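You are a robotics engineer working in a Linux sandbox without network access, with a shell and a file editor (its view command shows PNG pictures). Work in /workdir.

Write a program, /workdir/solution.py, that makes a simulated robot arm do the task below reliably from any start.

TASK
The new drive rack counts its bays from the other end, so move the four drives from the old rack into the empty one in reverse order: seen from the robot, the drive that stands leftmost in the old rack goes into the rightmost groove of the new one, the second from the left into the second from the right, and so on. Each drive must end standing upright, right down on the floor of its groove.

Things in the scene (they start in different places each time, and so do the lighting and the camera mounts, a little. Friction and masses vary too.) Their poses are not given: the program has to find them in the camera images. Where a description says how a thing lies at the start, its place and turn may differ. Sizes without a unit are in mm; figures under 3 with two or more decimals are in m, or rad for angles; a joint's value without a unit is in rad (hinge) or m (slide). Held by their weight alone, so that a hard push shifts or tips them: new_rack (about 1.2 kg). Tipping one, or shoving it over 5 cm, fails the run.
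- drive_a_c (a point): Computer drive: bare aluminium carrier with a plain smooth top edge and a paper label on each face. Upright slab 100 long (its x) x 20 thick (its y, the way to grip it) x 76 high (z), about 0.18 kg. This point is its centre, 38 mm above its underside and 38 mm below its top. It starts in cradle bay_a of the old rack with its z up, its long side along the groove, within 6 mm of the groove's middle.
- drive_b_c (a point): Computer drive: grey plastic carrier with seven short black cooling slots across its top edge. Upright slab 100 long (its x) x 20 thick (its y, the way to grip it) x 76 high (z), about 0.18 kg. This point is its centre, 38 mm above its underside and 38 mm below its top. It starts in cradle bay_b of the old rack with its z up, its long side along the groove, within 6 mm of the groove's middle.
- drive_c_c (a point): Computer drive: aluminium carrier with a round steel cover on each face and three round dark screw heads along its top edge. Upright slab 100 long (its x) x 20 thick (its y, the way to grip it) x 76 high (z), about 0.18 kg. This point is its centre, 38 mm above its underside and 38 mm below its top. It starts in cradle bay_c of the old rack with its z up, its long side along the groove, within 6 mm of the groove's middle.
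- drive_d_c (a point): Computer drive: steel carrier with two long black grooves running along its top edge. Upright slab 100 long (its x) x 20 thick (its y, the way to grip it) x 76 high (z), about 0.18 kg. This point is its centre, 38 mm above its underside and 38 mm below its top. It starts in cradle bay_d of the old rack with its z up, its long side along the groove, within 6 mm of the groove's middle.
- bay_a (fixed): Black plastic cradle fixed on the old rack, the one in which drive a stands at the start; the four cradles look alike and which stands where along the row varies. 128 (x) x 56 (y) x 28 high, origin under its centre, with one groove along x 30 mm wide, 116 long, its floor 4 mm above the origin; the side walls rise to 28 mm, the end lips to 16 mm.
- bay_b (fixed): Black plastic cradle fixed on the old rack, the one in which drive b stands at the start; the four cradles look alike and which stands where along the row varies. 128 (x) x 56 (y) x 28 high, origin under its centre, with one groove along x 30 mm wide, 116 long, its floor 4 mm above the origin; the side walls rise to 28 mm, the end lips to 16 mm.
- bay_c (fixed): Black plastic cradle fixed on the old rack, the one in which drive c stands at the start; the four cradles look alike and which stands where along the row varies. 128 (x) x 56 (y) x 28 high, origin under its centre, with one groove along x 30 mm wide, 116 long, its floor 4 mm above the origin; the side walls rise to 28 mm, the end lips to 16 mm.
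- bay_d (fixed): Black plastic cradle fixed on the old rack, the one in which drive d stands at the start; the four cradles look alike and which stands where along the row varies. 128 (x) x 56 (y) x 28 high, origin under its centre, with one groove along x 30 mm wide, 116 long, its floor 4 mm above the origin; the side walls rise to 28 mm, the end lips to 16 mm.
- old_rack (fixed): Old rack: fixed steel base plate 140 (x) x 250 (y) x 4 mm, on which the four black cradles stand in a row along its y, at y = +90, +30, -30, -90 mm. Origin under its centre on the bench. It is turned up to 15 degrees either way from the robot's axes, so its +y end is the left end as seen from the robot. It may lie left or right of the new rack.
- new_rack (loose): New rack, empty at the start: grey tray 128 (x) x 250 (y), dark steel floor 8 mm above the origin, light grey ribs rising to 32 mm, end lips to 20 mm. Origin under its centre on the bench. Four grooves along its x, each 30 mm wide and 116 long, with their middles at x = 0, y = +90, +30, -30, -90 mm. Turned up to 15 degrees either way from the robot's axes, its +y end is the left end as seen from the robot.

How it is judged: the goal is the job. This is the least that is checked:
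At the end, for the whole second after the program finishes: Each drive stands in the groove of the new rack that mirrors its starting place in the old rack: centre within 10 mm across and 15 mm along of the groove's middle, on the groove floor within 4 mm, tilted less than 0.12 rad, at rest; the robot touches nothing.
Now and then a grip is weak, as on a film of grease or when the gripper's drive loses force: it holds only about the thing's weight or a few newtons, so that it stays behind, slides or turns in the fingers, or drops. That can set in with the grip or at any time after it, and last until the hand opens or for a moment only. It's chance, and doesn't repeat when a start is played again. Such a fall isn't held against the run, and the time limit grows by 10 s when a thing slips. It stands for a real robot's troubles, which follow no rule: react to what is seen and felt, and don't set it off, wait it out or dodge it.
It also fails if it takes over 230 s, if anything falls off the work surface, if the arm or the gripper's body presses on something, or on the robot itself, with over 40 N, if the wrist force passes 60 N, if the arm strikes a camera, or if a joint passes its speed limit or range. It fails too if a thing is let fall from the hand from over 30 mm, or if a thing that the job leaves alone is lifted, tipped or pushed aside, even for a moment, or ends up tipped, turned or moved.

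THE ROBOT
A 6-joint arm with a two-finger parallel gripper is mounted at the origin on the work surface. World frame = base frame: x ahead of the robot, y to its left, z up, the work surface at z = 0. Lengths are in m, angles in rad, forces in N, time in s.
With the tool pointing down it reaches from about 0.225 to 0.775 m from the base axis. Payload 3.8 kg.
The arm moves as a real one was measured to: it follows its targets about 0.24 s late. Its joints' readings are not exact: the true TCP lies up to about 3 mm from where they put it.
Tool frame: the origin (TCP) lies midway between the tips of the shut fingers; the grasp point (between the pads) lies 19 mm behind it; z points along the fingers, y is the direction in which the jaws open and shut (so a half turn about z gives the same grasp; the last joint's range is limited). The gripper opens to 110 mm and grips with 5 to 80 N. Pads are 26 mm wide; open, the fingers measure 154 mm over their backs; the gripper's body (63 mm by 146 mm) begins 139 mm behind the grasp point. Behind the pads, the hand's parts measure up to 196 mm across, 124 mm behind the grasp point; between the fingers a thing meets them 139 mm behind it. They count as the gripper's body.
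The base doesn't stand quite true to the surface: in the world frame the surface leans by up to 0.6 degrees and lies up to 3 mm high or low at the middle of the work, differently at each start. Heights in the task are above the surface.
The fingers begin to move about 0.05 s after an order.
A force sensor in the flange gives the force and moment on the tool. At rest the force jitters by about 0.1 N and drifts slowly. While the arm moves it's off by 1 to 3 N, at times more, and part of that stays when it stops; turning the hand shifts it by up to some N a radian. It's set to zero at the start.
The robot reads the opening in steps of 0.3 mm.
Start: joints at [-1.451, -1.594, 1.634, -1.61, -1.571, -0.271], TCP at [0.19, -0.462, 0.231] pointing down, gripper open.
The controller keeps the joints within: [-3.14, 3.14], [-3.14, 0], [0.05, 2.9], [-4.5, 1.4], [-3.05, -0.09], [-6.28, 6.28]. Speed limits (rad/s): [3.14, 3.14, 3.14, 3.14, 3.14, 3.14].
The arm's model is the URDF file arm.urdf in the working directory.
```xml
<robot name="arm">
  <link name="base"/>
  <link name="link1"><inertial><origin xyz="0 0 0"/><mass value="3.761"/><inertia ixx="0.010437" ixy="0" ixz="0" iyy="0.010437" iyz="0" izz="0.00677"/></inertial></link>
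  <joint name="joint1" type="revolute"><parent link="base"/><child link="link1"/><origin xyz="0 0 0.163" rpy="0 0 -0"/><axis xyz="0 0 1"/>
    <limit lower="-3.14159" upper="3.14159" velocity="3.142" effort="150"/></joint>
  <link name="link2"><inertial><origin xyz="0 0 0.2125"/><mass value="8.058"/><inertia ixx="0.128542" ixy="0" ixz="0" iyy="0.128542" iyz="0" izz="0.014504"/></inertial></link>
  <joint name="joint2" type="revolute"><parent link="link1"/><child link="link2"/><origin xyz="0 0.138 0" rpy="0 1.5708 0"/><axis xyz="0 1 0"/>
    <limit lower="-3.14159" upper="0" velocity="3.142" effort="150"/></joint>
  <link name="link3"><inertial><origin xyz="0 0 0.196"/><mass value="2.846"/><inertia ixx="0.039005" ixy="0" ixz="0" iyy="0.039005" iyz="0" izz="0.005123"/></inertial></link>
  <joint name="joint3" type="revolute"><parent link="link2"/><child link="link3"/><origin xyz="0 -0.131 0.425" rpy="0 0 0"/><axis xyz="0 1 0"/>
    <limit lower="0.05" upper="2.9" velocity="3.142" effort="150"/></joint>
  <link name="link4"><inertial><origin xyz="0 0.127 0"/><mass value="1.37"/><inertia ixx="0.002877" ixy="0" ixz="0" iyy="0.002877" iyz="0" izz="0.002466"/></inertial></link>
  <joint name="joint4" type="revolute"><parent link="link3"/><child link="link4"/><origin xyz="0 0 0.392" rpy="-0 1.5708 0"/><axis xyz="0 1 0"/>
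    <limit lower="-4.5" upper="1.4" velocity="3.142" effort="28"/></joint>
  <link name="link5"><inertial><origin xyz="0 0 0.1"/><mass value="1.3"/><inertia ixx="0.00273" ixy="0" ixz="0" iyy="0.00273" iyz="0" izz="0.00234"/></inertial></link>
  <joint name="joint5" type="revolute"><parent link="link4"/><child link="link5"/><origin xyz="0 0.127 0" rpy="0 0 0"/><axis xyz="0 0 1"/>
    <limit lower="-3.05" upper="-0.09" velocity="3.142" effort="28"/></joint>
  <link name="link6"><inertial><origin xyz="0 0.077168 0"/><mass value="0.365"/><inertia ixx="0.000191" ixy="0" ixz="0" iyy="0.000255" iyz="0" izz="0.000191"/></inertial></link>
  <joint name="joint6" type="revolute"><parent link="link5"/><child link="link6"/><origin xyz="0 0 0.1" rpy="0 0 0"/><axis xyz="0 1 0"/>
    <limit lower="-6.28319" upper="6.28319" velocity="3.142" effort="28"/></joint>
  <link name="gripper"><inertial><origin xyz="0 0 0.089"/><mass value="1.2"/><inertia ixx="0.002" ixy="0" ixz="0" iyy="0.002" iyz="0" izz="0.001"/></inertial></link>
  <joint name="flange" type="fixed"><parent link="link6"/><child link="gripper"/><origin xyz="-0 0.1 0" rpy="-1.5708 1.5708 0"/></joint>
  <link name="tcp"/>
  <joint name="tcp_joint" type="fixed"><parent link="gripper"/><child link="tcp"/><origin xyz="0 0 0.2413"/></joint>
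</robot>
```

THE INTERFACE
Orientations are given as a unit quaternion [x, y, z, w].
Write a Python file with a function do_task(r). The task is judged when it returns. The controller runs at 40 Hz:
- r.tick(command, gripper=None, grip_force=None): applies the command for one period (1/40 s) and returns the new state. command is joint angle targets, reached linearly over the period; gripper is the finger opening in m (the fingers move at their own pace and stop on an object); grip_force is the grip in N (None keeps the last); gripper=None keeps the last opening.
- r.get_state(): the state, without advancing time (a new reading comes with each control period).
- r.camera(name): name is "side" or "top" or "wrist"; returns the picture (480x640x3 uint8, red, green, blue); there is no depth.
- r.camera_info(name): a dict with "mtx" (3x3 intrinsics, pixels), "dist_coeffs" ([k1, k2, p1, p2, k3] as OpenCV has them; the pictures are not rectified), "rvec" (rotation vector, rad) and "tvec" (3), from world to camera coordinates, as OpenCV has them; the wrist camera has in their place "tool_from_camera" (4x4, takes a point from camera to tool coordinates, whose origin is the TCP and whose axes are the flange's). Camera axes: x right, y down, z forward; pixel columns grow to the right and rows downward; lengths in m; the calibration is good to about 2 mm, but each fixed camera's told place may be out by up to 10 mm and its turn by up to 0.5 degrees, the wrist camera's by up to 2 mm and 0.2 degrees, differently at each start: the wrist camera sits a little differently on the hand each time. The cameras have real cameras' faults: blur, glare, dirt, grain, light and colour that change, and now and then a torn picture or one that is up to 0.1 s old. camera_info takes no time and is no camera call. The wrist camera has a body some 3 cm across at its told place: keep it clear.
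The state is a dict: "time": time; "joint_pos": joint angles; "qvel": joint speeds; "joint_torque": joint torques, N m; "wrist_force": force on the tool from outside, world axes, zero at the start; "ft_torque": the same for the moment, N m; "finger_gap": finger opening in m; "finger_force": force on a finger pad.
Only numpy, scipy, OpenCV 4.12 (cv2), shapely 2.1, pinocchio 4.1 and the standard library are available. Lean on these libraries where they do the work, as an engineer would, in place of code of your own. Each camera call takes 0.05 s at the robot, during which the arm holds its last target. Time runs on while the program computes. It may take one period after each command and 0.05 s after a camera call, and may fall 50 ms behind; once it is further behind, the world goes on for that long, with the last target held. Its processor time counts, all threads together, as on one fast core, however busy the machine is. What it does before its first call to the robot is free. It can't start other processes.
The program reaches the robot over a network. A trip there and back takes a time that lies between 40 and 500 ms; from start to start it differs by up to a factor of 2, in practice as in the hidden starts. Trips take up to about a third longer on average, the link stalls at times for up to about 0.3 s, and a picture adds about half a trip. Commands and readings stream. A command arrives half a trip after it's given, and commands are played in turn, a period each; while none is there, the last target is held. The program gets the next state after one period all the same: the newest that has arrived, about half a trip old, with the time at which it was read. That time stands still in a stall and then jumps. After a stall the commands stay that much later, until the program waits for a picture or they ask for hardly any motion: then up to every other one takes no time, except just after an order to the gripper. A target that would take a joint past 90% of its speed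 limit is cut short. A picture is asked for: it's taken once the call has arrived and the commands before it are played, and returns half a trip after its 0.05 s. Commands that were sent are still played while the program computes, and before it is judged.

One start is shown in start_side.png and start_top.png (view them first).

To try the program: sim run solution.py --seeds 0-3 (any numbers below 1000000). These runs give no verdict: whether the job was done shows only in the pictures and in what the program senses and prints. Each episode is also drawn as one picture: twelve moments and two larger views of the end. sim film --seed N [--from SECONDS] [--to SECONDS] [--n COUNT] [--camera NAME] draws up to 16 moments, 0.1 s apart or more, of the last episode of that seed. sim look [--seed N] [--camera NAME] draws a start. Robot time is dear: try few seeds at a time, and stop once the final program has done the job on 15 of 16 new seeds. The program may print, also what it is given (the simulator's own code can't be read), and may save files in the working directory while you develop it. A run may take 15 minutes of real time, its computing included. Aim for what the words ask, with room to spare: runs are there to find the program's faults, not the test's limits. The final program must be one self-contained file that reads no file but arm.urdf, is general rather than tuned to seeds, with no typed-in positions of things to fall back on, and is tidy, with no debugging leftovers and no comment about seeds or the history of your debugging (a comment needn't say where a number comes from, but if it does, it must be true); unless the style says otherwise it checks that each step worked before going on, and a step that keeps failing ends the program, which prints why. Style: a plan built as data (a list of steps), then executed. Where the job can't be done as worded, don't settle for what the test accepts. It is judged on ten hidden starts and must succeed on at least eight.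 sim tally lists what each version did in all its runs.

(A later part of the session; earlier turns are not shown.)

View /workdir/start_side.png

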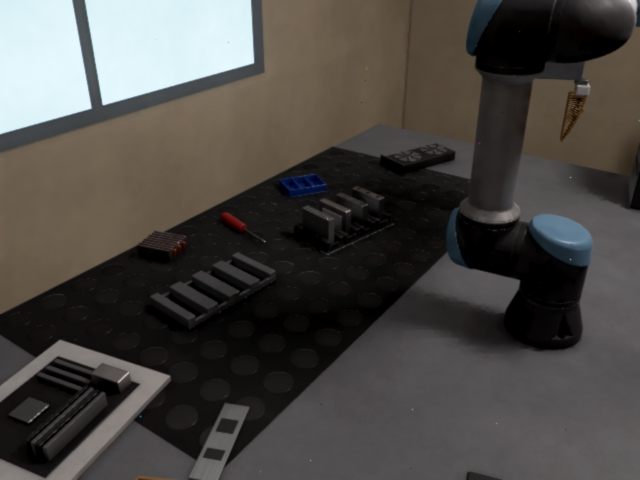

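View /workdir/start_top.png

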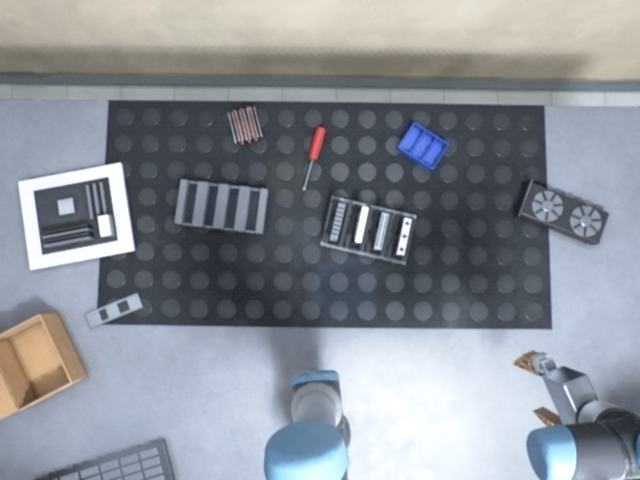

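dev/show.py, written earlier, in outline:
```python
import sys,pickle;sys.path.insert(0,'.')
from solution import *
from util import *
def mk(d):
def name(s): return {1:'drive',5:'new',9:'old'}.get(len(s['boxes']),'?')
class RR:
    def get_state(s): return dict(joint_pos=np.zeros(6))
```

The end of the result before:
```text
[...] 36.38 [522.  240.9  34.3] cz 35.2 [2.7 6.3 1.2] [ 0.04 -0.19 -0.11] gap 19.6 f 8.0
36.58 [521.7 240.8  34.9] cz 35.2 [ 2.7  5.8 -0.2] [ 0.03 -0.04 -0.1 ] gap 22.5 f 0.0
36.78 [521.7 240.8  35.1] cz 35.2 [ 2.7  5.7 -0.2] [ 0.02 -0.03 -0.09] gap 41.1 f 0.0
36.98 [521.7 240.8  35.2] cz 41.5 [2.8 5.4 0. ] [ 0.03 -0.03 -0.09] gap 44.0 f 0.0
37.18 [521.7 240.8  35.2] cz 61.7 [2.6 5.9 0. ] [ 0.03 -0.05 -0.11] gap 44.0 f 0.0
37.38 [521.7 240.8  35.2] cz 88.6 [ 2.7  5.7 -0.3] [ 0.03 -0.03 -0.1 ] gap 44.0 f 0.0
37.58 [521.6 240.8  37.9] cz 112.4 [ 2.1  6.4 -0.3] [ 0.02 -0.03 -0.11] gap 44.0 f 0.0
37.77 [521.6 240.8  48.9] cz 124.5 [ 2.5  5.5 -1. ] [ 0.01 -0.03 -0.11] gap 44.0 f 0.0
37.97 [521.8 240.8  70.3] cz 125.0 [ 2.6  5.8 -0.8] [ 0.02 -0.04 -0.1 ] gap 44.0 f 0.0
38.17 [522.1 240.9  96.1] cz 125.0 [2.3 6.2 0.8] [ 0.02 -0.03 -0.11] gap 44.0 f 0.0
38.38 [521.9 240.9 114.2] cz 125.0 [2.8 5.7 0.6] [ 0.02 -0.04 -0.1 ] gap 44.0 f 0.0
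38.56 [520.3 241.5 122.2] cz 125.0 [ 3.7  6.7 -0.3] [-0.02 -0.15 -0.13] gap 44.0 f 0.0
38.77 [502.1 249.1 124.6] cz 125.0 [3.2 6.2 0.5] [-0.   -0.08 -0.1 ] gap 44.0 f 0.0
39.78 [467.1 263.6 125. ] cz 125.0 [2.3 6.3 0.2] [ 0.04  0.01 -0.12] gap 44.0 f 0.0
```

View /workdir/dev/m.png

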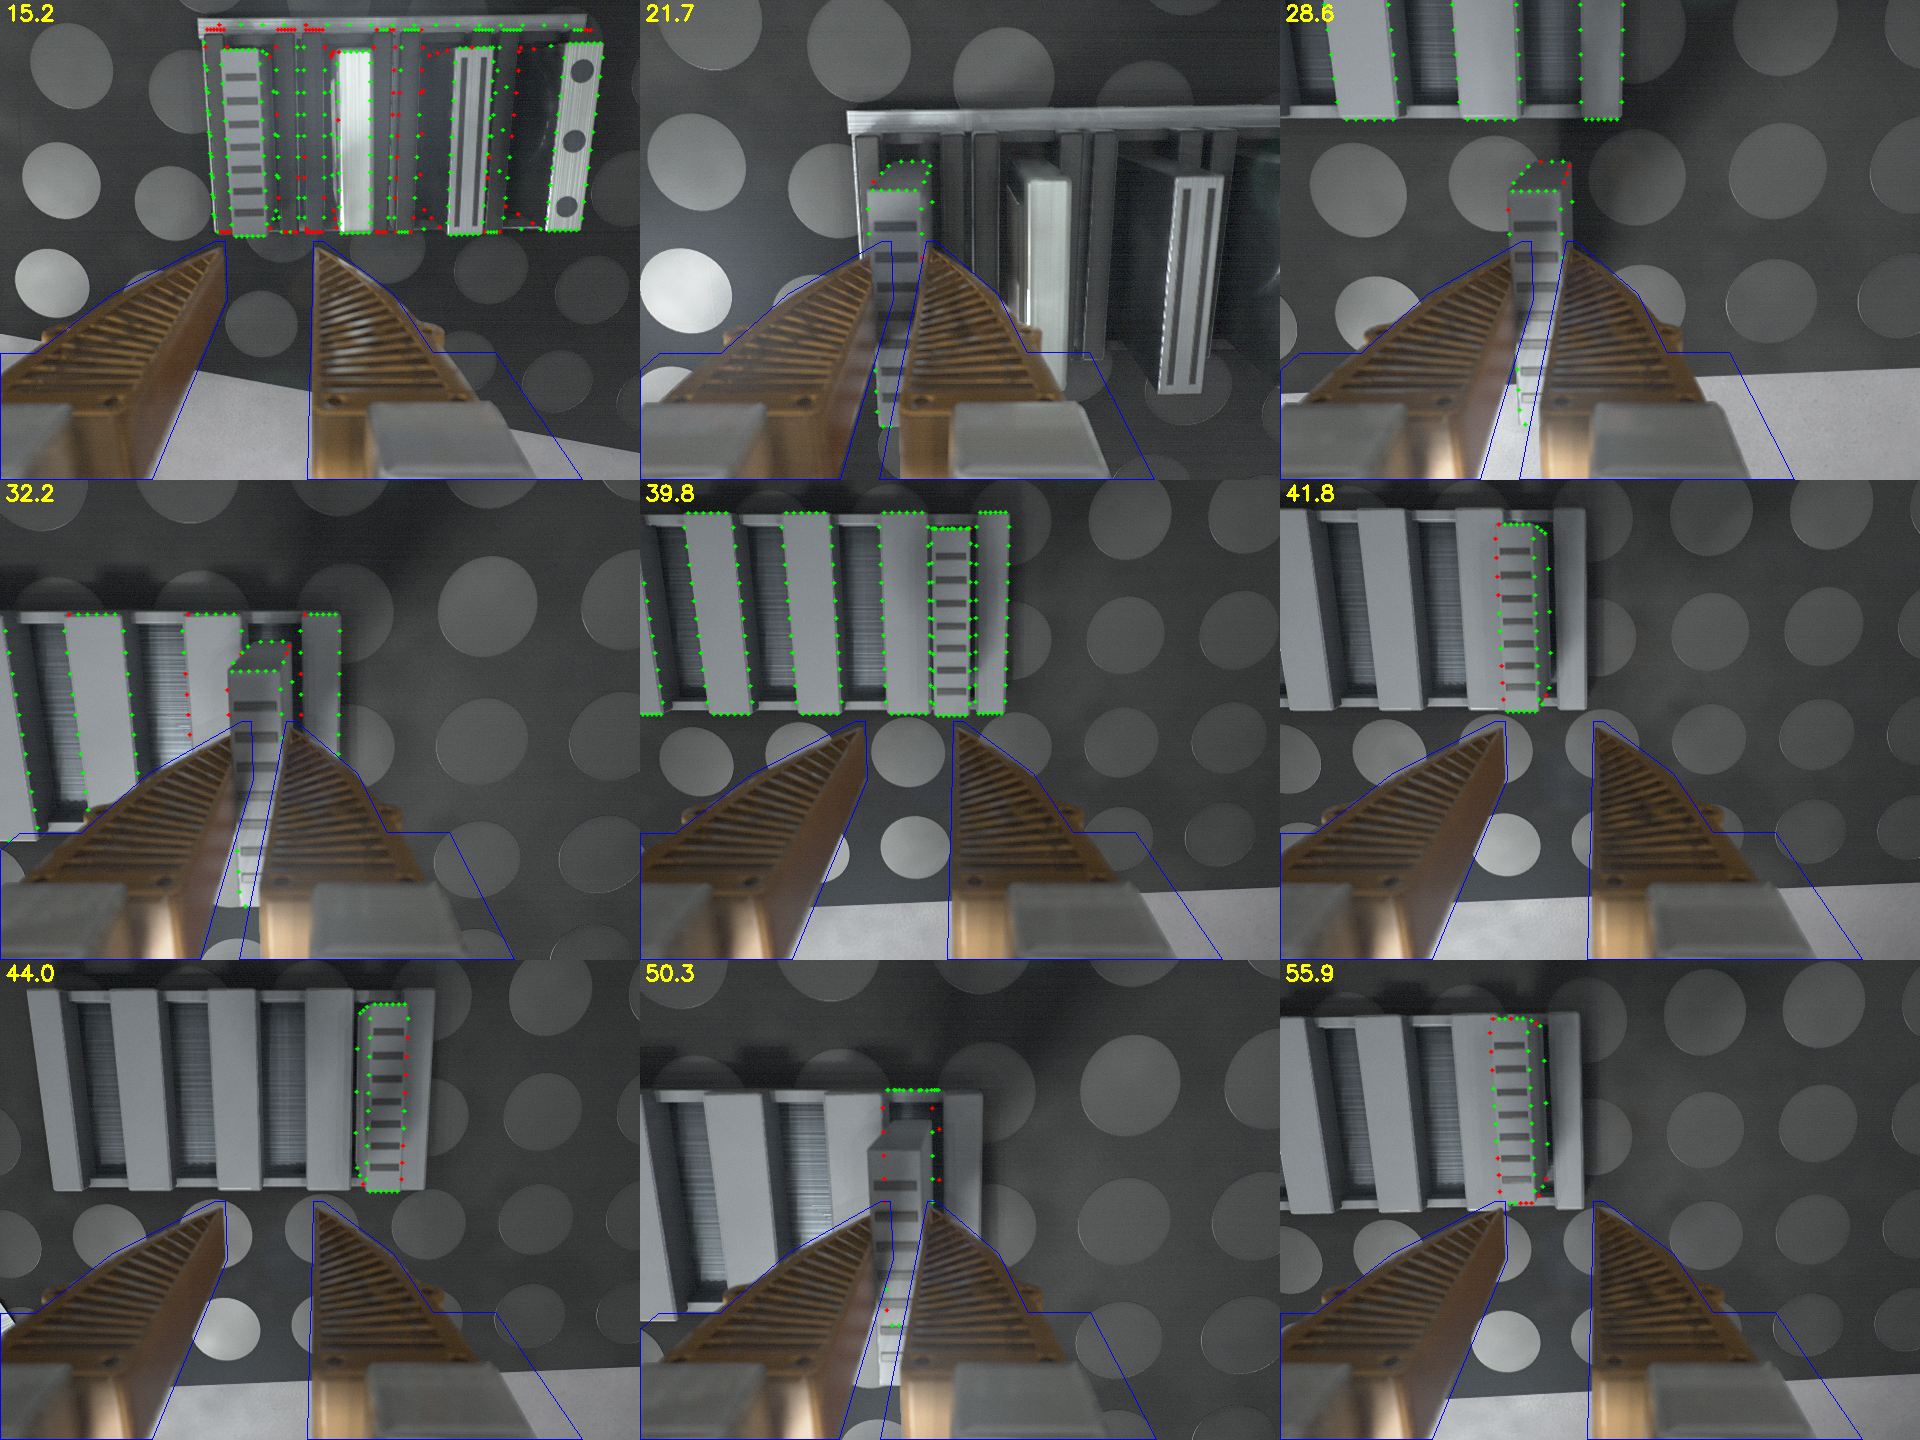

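```bash
cd /workdir; python3 dev/show.py 8815875 st 71 77 8; python3 dev/show.py 8815875 st 122 131 10;python3 dev/show.py 8815875 fits 110 131; python3 dev/show.py 8815875 im 73 126
cat > dev/t2.py <<'E'
from show import *
rows=[]
for n in ('8814512','8815875'):
    L=load(n);F=[f for f in L['fits'] if L['steps'][f['step']][0]=='survey_old_rack'][:8]
    for i in range(4):
        f=max(F[2*i:2*i+2],key=lambda f:f['F'][1]);k,T,g=f['views'][0];v=View(L['im'][k][2],L['info']['wrist'],T,g)
        Y,X=np.mgrid[-150:150,-550:550]*1e-4
        uv=v.project(apply(inv(v.camera)@f['F'][0],np.dstack([X,Y,X*0+.038])))
        o=cv2.remap(L['im'][k][2],np.float32(uv),None,cv2.INTER_CUBIC);rows.append(o)
        g=cv2.GaussianBlur(o[...,1],(0,0),2)[65:235,70:1030];m=cv2.threshold(g,0,255,cv2.THRESH_BINARY_INV+cv2.THRESH_OTSU)[1]
        print(n,i,[(round((s[0]+s[2]/2+70-550)/10,1),round((s[1]+s[3]/2+65-150)/10,1),s[2]/10,s[3]/10) for s in cv2.connectedComponentsWithStats(m)[2][1:].tolist() if s[4]>1500])
mont(rows,2,'dev/m2.png')
E
python3 dev/t2.py
```

View /workdir/dev/m.png

View /workdir/dev/m2.png

```text
71.01 [ 618.6 -363.3   38.9] cz 30.5 [-0.2  0.8 -0.4] [-0.01 -0.05  0.02] gap 44.0 f 0.0
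71.20 [ 618.6 -363.3   32.8] cz 30.5 [0.3 2.2 0.3] [-0.01 -0.05  0.01] gap 44.0 f 0.0
71.42 [ 618.6 -363.3   30.9] cz 30.5 [-0.6  2.2  0.2] [-0.02 -0.05  0.01] gap 44.0 f 0.0
71.62 [ 618.6 -363.3   30.6] cz 30.5 [-0.3  2.2  1.2] [ 0.01 -0.03  0.02] gap 18.6 f 30.0
71.83 [ 618.6 -363.3   30.6] cz 30.5 [-0.8  2.4  1.9] [0.07 0.06 0.02] gap 18.6 f 30.0
72.01 [ 618.6 -363.3   30.6] cz 32.1 [-0.9  2.4  1.9] [0.07 0.04 0.03] gap 18.6 f 30.0
72.21 [ 618.6 -363.3   30.6] cz 39.9 [-0.9  2.8  1.7] [0.06 0.04 0.02] gap 18.6 f 30.0
72.40 [ 618.6 -363.3   30.6] cz 48.5 [-0.6  2.4  1.9] [0.05 0.01 0.03] gap 19.2 f 16.6
72.62 [ 618.5 -363.2   30.9] cz 51.6 [-0.5  2.7 -1.3] [-0.05 -0.08  0.01] gap 19.2 f 16.3
72.82 [ 618.5 -363.1   34.7] cz 51.6 [-0.9  1.4 -1.8] [-0.03 -0.06  0.01] gap 19.2 f 16.3
72.97 [ 618.6 -363.    40.7] cz 51.6 [ 0.   1.5 -1.3] [-0.03 -0.02  0.  ] gap 19.2 f 16.3
73.97 [ 618.7 -362.7   51.4] cz 51.6 [-0.5  1.5 -1.6] [-0.05  0.01  0.02] gap 18.9 f 16.3
74.34 [ 618.7 -362.7   51.4] cz 50.8 [-0.7  1.8 -1.5] [-0.05 -0.    0.02] gap 18.9 f 16.3
74.56 [ 618.7 -362.7   51.4] cz 49.7 [-0.6  1.5 -1.8] [-0.02  0.01  0.02] gap 18.9 f 16.3
74.75 [ 618.7 -362.7   51.4] cz 49.7 [-0.8  1.4 -1.8] [-0.03  0.04  0.01] gap 19.6 f 8.0
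74.97 [ 618.8 -362.8   51.3] cz 49.7 [-1.4  2.   2.5] [0.09 0.25 0.03] gap 19.6 f 8.0
75.16 [ 619.1 -363.    51. ] cz 49.7 [-1.8  2.3  8.3] [0.24 0.54 0.02] gap 19.6 f 8.0
75.33 [ 619.2 -363.2   51. ] cz 49.7 [-2.4  2.3 10.1] [0.29 0.64 0.03] gap 19.6 f 8.0
75.56 [ 619.3 -363.2   50.9] cz 49.7 [-2.7  2.2 10.7] [0.34 0.64 0.02] gap 19.6 f 8.0
75.77 [ 619.3 -363.2   50.9] cz 49.7 [-2.6  2.3 11. ] [0.33 0.68 0.04] gap 19.6 f 8.0
75.97 [ 619.3 -363.2   50.9] cz 49.7 [-2.5  1.9 10.9] [0.33 0.67 0.03] gap 19.6 f 8.0
76.14 [ 619.3 -363.2   50.9] cz 49.7 [-2.9  2.1 10.9] [0.33 0.68 0.02] gap 19.6 f 8.0
76.36 [ 619.3 -363.2   50.9] cz 49.7 [-2.9  2.2 10.8] [0.34 0.67 0.05] gap 19.6 f 8.0
76.57 [ 619.3 -363.2   50.9] cz 49.7 [-3.   2.5 11.1] [0.34 0.67 0.03] gap 19.6 f 8.0
76.76 [ 619.3 -363.2   50.9] cz 49.7 [-2.8  2.5 11.1] [0.33 0.68 0.03] gap 19.6 f 8.0
76.96 [ 619.3 -363.2   50.9] cz 49.7 [-3.   2.3 10.9] [0.35 0.67 0.04] gap 19.6 f 8.0
122.03 [ 599.9 -357.1   50.3] cz 50.5 [ 0.6  1.5 -2.6] [-0.03 -0.04  0.  ] gap 18.6 f 30.0
122.27 [ 614.4 -360.3   50.3] cz 50.5 [ 0.8  1.6 -2.3] [-0.01 -0.03 -0.01] gap 18.6 f 30.0
123.59 [ 619.7 -361.4   50.3] cz 48.9 [-0.1  2.1 -1.4] [0.   0.02 0.02] gap 18.6 f 30.0
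123.82 [ 619.7 -361.5   50.3] cz 42.1 [-0.4  2.2 -1.5] [-0.    0.03  0.02] gap 18.6 f 30.0
124.09 [ 619.7 -361.5   50.2] cz 35.0 [-0.1  2.3 -1.5] [0.02 0.03 0.02] gap 19.6 f 8.0
124.33 [ 619.7 -361.4   47.7] cz 32.8 [ 0.5  1.8 -1.7] [0.   0.04 0.01] gap 19.6 f 8.0
124.58 [ 619.6 -361.3   41.3] cz 32.8 [ 0.5  1.7 -3.3] [ 0.03  0.09 -0.  ] gap 19.6 f 8.0
124.84 [ 619.9 -361.7   36. ] cz 32.8 [-3.1  2.1 13.2] [0.47 0.84 0.02] gap 19.6 f 8.0
125.06 [ 620.3 -361.8   35. ] cz 32.8 [-3.   2.2 15.6] [0.49 0.65 0.04] gap 19.6 f 8.0
125.34 [ 620.3 -361.9   34.8] cz 32.8 [-3.3  2.3 17. ] [0.62 0.85 0.04] gap 19.6 f 8.0
125.59 [ 620.3 -361.9   34.8] cz 32.8 [-3.4  2.5 17.2] [0.66 0.85 0.01] gap 19.6 f 8.0
125.83 [ 620.3 -361.9   34.8] cz 32.8 [-3.5  2.7 17.3] [0.67 0.87 0.02] gap 19.6 f 8.0
126.08 [ 620.3 -361.9   34.8] cz 32.8 [-3.2  2.9 17.6] [0.66 0.87 0.02] gap 19.6 f 8.0
126.31 [ 620.3 -361.9   34.8] cz 32.8 [-3.2  2.7 17.4] [0.66 0.86 0.01] gap 19.6 f 8.0
126.59 [ 620.3 -361.9   34.8] cz 32.8 [-3.5  2.8 17.2] [0.67 0.86 0.02] gap 19.6 f 8.0
126.84 [ 620.3 -361.9   34.8] cz 32.8 [-3.5  2.7 17.3] [0.66 0.85 0.03] gap 19.6 f 8.0
127.09 [ 620.3 -361.9   34.8] cz 32.8 [-3.3  2.6 17.2] [0.68 0.85 0.03] gap 19.6 f 8.0
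127.30 [ 620.3 -361.9   34.8] cz 32.7 [-3.1  2.5 17.4] [0.67 0.85 0.02] gap 19.6 f 8.0
127.58 [ 620.3 -361.9   34.8] cz 31.7 [-3.3  2.8 17.1] [0.66 0.85 0.02] gap 19.6 f 8.0
127.84 [ 620.3 -361.9   34.8] cz 30.7 [-3.1  2.8 17.1] [0.68 0.85 0.03] gap 19.6 f 8.0
128.07 [ 620.4 -361.9   34.5] cz 29.7 [-2.2  2.8 16.1] [0.55 0.64 0.02] gap 19.6 f 8.0
128.32 [ 620.4 -361.9   33.7] cz 28.7 [-1.3  3.1 16.6] [ 0.54  0.48 -0.01] gap 19.6 f 8.0
128.59 [ 620.5 -361.9   32.8] cz 27.7 [-0.6  2.4 16.5] [0.5  0.29 0.01] gap 19.6 f 8.0
128.83 [ 620.5 -361.9   32.1] cz 26.7 [-1.   2.7 16.8] [0.51 0.22 0.01] gap 19.6 f 8.0
129.09 [ 620.6 -361.9   31.2] cz 25.7 [-1.   2.4 17.1] [0.5  0.12 0.03] gap 19.6 f 8.0
129.34 [ 620.6 -361.9   30.2] cz 24.8 [-0.8  2.  16.7] [0.47 0.04 0.02] gap 19.6 f 8.0
129.57 [ 620.6 -361.9   29.3] cz 24.8 [-0.1  2.4 16.9] [ 0.48  0.02 -0.  ] gap 19.6 f 8.0
129.82 [ 620.7 -361.9   28.3] cz 24.8 [ 0.7  2.6 17.3] [ 0.5  -0.01  0.  ] gap 19.6 f 8.0
130.08 [ 620.7 -361.9   27.3] cz 24.9 [ 0.1  3.8 16.4] [ 0.47 -0.09  0.02] gap 19.6 f 8.0
130.34 [ 620.7 -361.9   27. ] cz 27.3 [-0.8  3.7 17.5] [0.58 0.09 0.02] gap 19.6 f 8.0
130.59 [ 620.7 -361.9   26.9] cz 28.8 [-0.2  3.8 17.5] [0.56 0.02 0.02] gap 19.6 f 8.0
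130.82 [ 620.6 -361.9   27.1] cz 28.8 [ 1.2  2.2 12.2] [ 0.13 -0.48  0.02] gap 19.6 f 8.0
113.3 lift [0]
      drive [ 618.8 -364.4   60.1 |   0.2  -1.3 -13.0] [   0.4   -1.6    0.8 |  -0.0  -0.9   0.0] 0.15 0.42
      drive [ 606.8 -360.1   46.0 |   0.2  11.3 -12.9] [ -12.3   -0.2  -13.3 |  -0.0  11.7   0.1] 0.14 0.39
115.4 carry [0]
      drive [ 488.1 -332.3   58.8 |   0.2  -1.4 -13.0] [   0.2   -0.0    0.3 |   0.0  -0.1   0.0] 0.15 0.41
      drive [ 488.2 -332.3   58.8 |   0.2  -1.4 -13.0] [   0.2   -0.0    0.3 |   0.0  -0.1   0.0] 0.15 0.41
      new [ 640.5 -275.5   -7.2 |   0.1  -0.4 -12.8] [   0.1   -0.2    0.0 |   0.0   0.0   0.2] 0.11 0.54
119.5 insert [0]
      drive [ 619.7 -363.1   59.1 |   0.2  -1.3 -12.8] [  -0.2    0.0   -0.3 |   0.0   0.1  -0.0] 0.15 0.42
      drive [ 619.7 -363.1   59.1 |   0.2  -1.3 -12.8] [  -0.2    0.0   -0.3 |  -0.0   0.1  -0.0] 0.15 0.42
      new [ 640.7 -275.3   -7.2 |   0.1  -0.4 -13.4] [   0.2    0.2    0.0 |   0.0   0.0  -0.5] 0.11 0.40
123.1 set_down [0]
130.0 recover [0]
8814512 0 [(-36.1, -0.1, 4.9, 16.8), (-23.9, -0.1, 4.5, 16.6), (-11.8, -0.1, 4.7, 16.7), (0.3, -0.1, 4.4, 16.3), (12.3, 0.0, 4.4, 16.6), (24.4, 0.0, 4.4, 16.6), (36.5, 0.0, 4.0, 16.2)]
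8814512 1 [(0.0, 0.0, 96.0, 17.0)]
8814512 2 [(-0.1, -5.4, 90.5, 3.4), (-1.4, 5.5, 93.1, 5.5)]
8814512 3 [(-36.1, -0.6, 12.2, 12.1), (0.1, -0.5, 12.3, 12.3), (36.3, -0.4, 11.8, 11.8)]
8815875 0 [(-36.5, 0.0, 11.3, 11.6)]
8815875 1 [(-44.2, 0.0, 7.5, 17.0)]
8815875 2 [(-1.4, -0.7, 93.1, 15.6)]
8815875 3 [(-37.9, 0.0, 20.2, 17.0), (-24.2, -0.3, 4.7, 16.4), (-12.1, -0.3, 4.3, 16.3), (12.1, -0.5, 4.0, 16.0), (24.1, -0.5, 4.3, 16.0), (36.2, -0.7, 4.0, 15.6), (-0.1, -0.5, 3.9, 15.7)]
```

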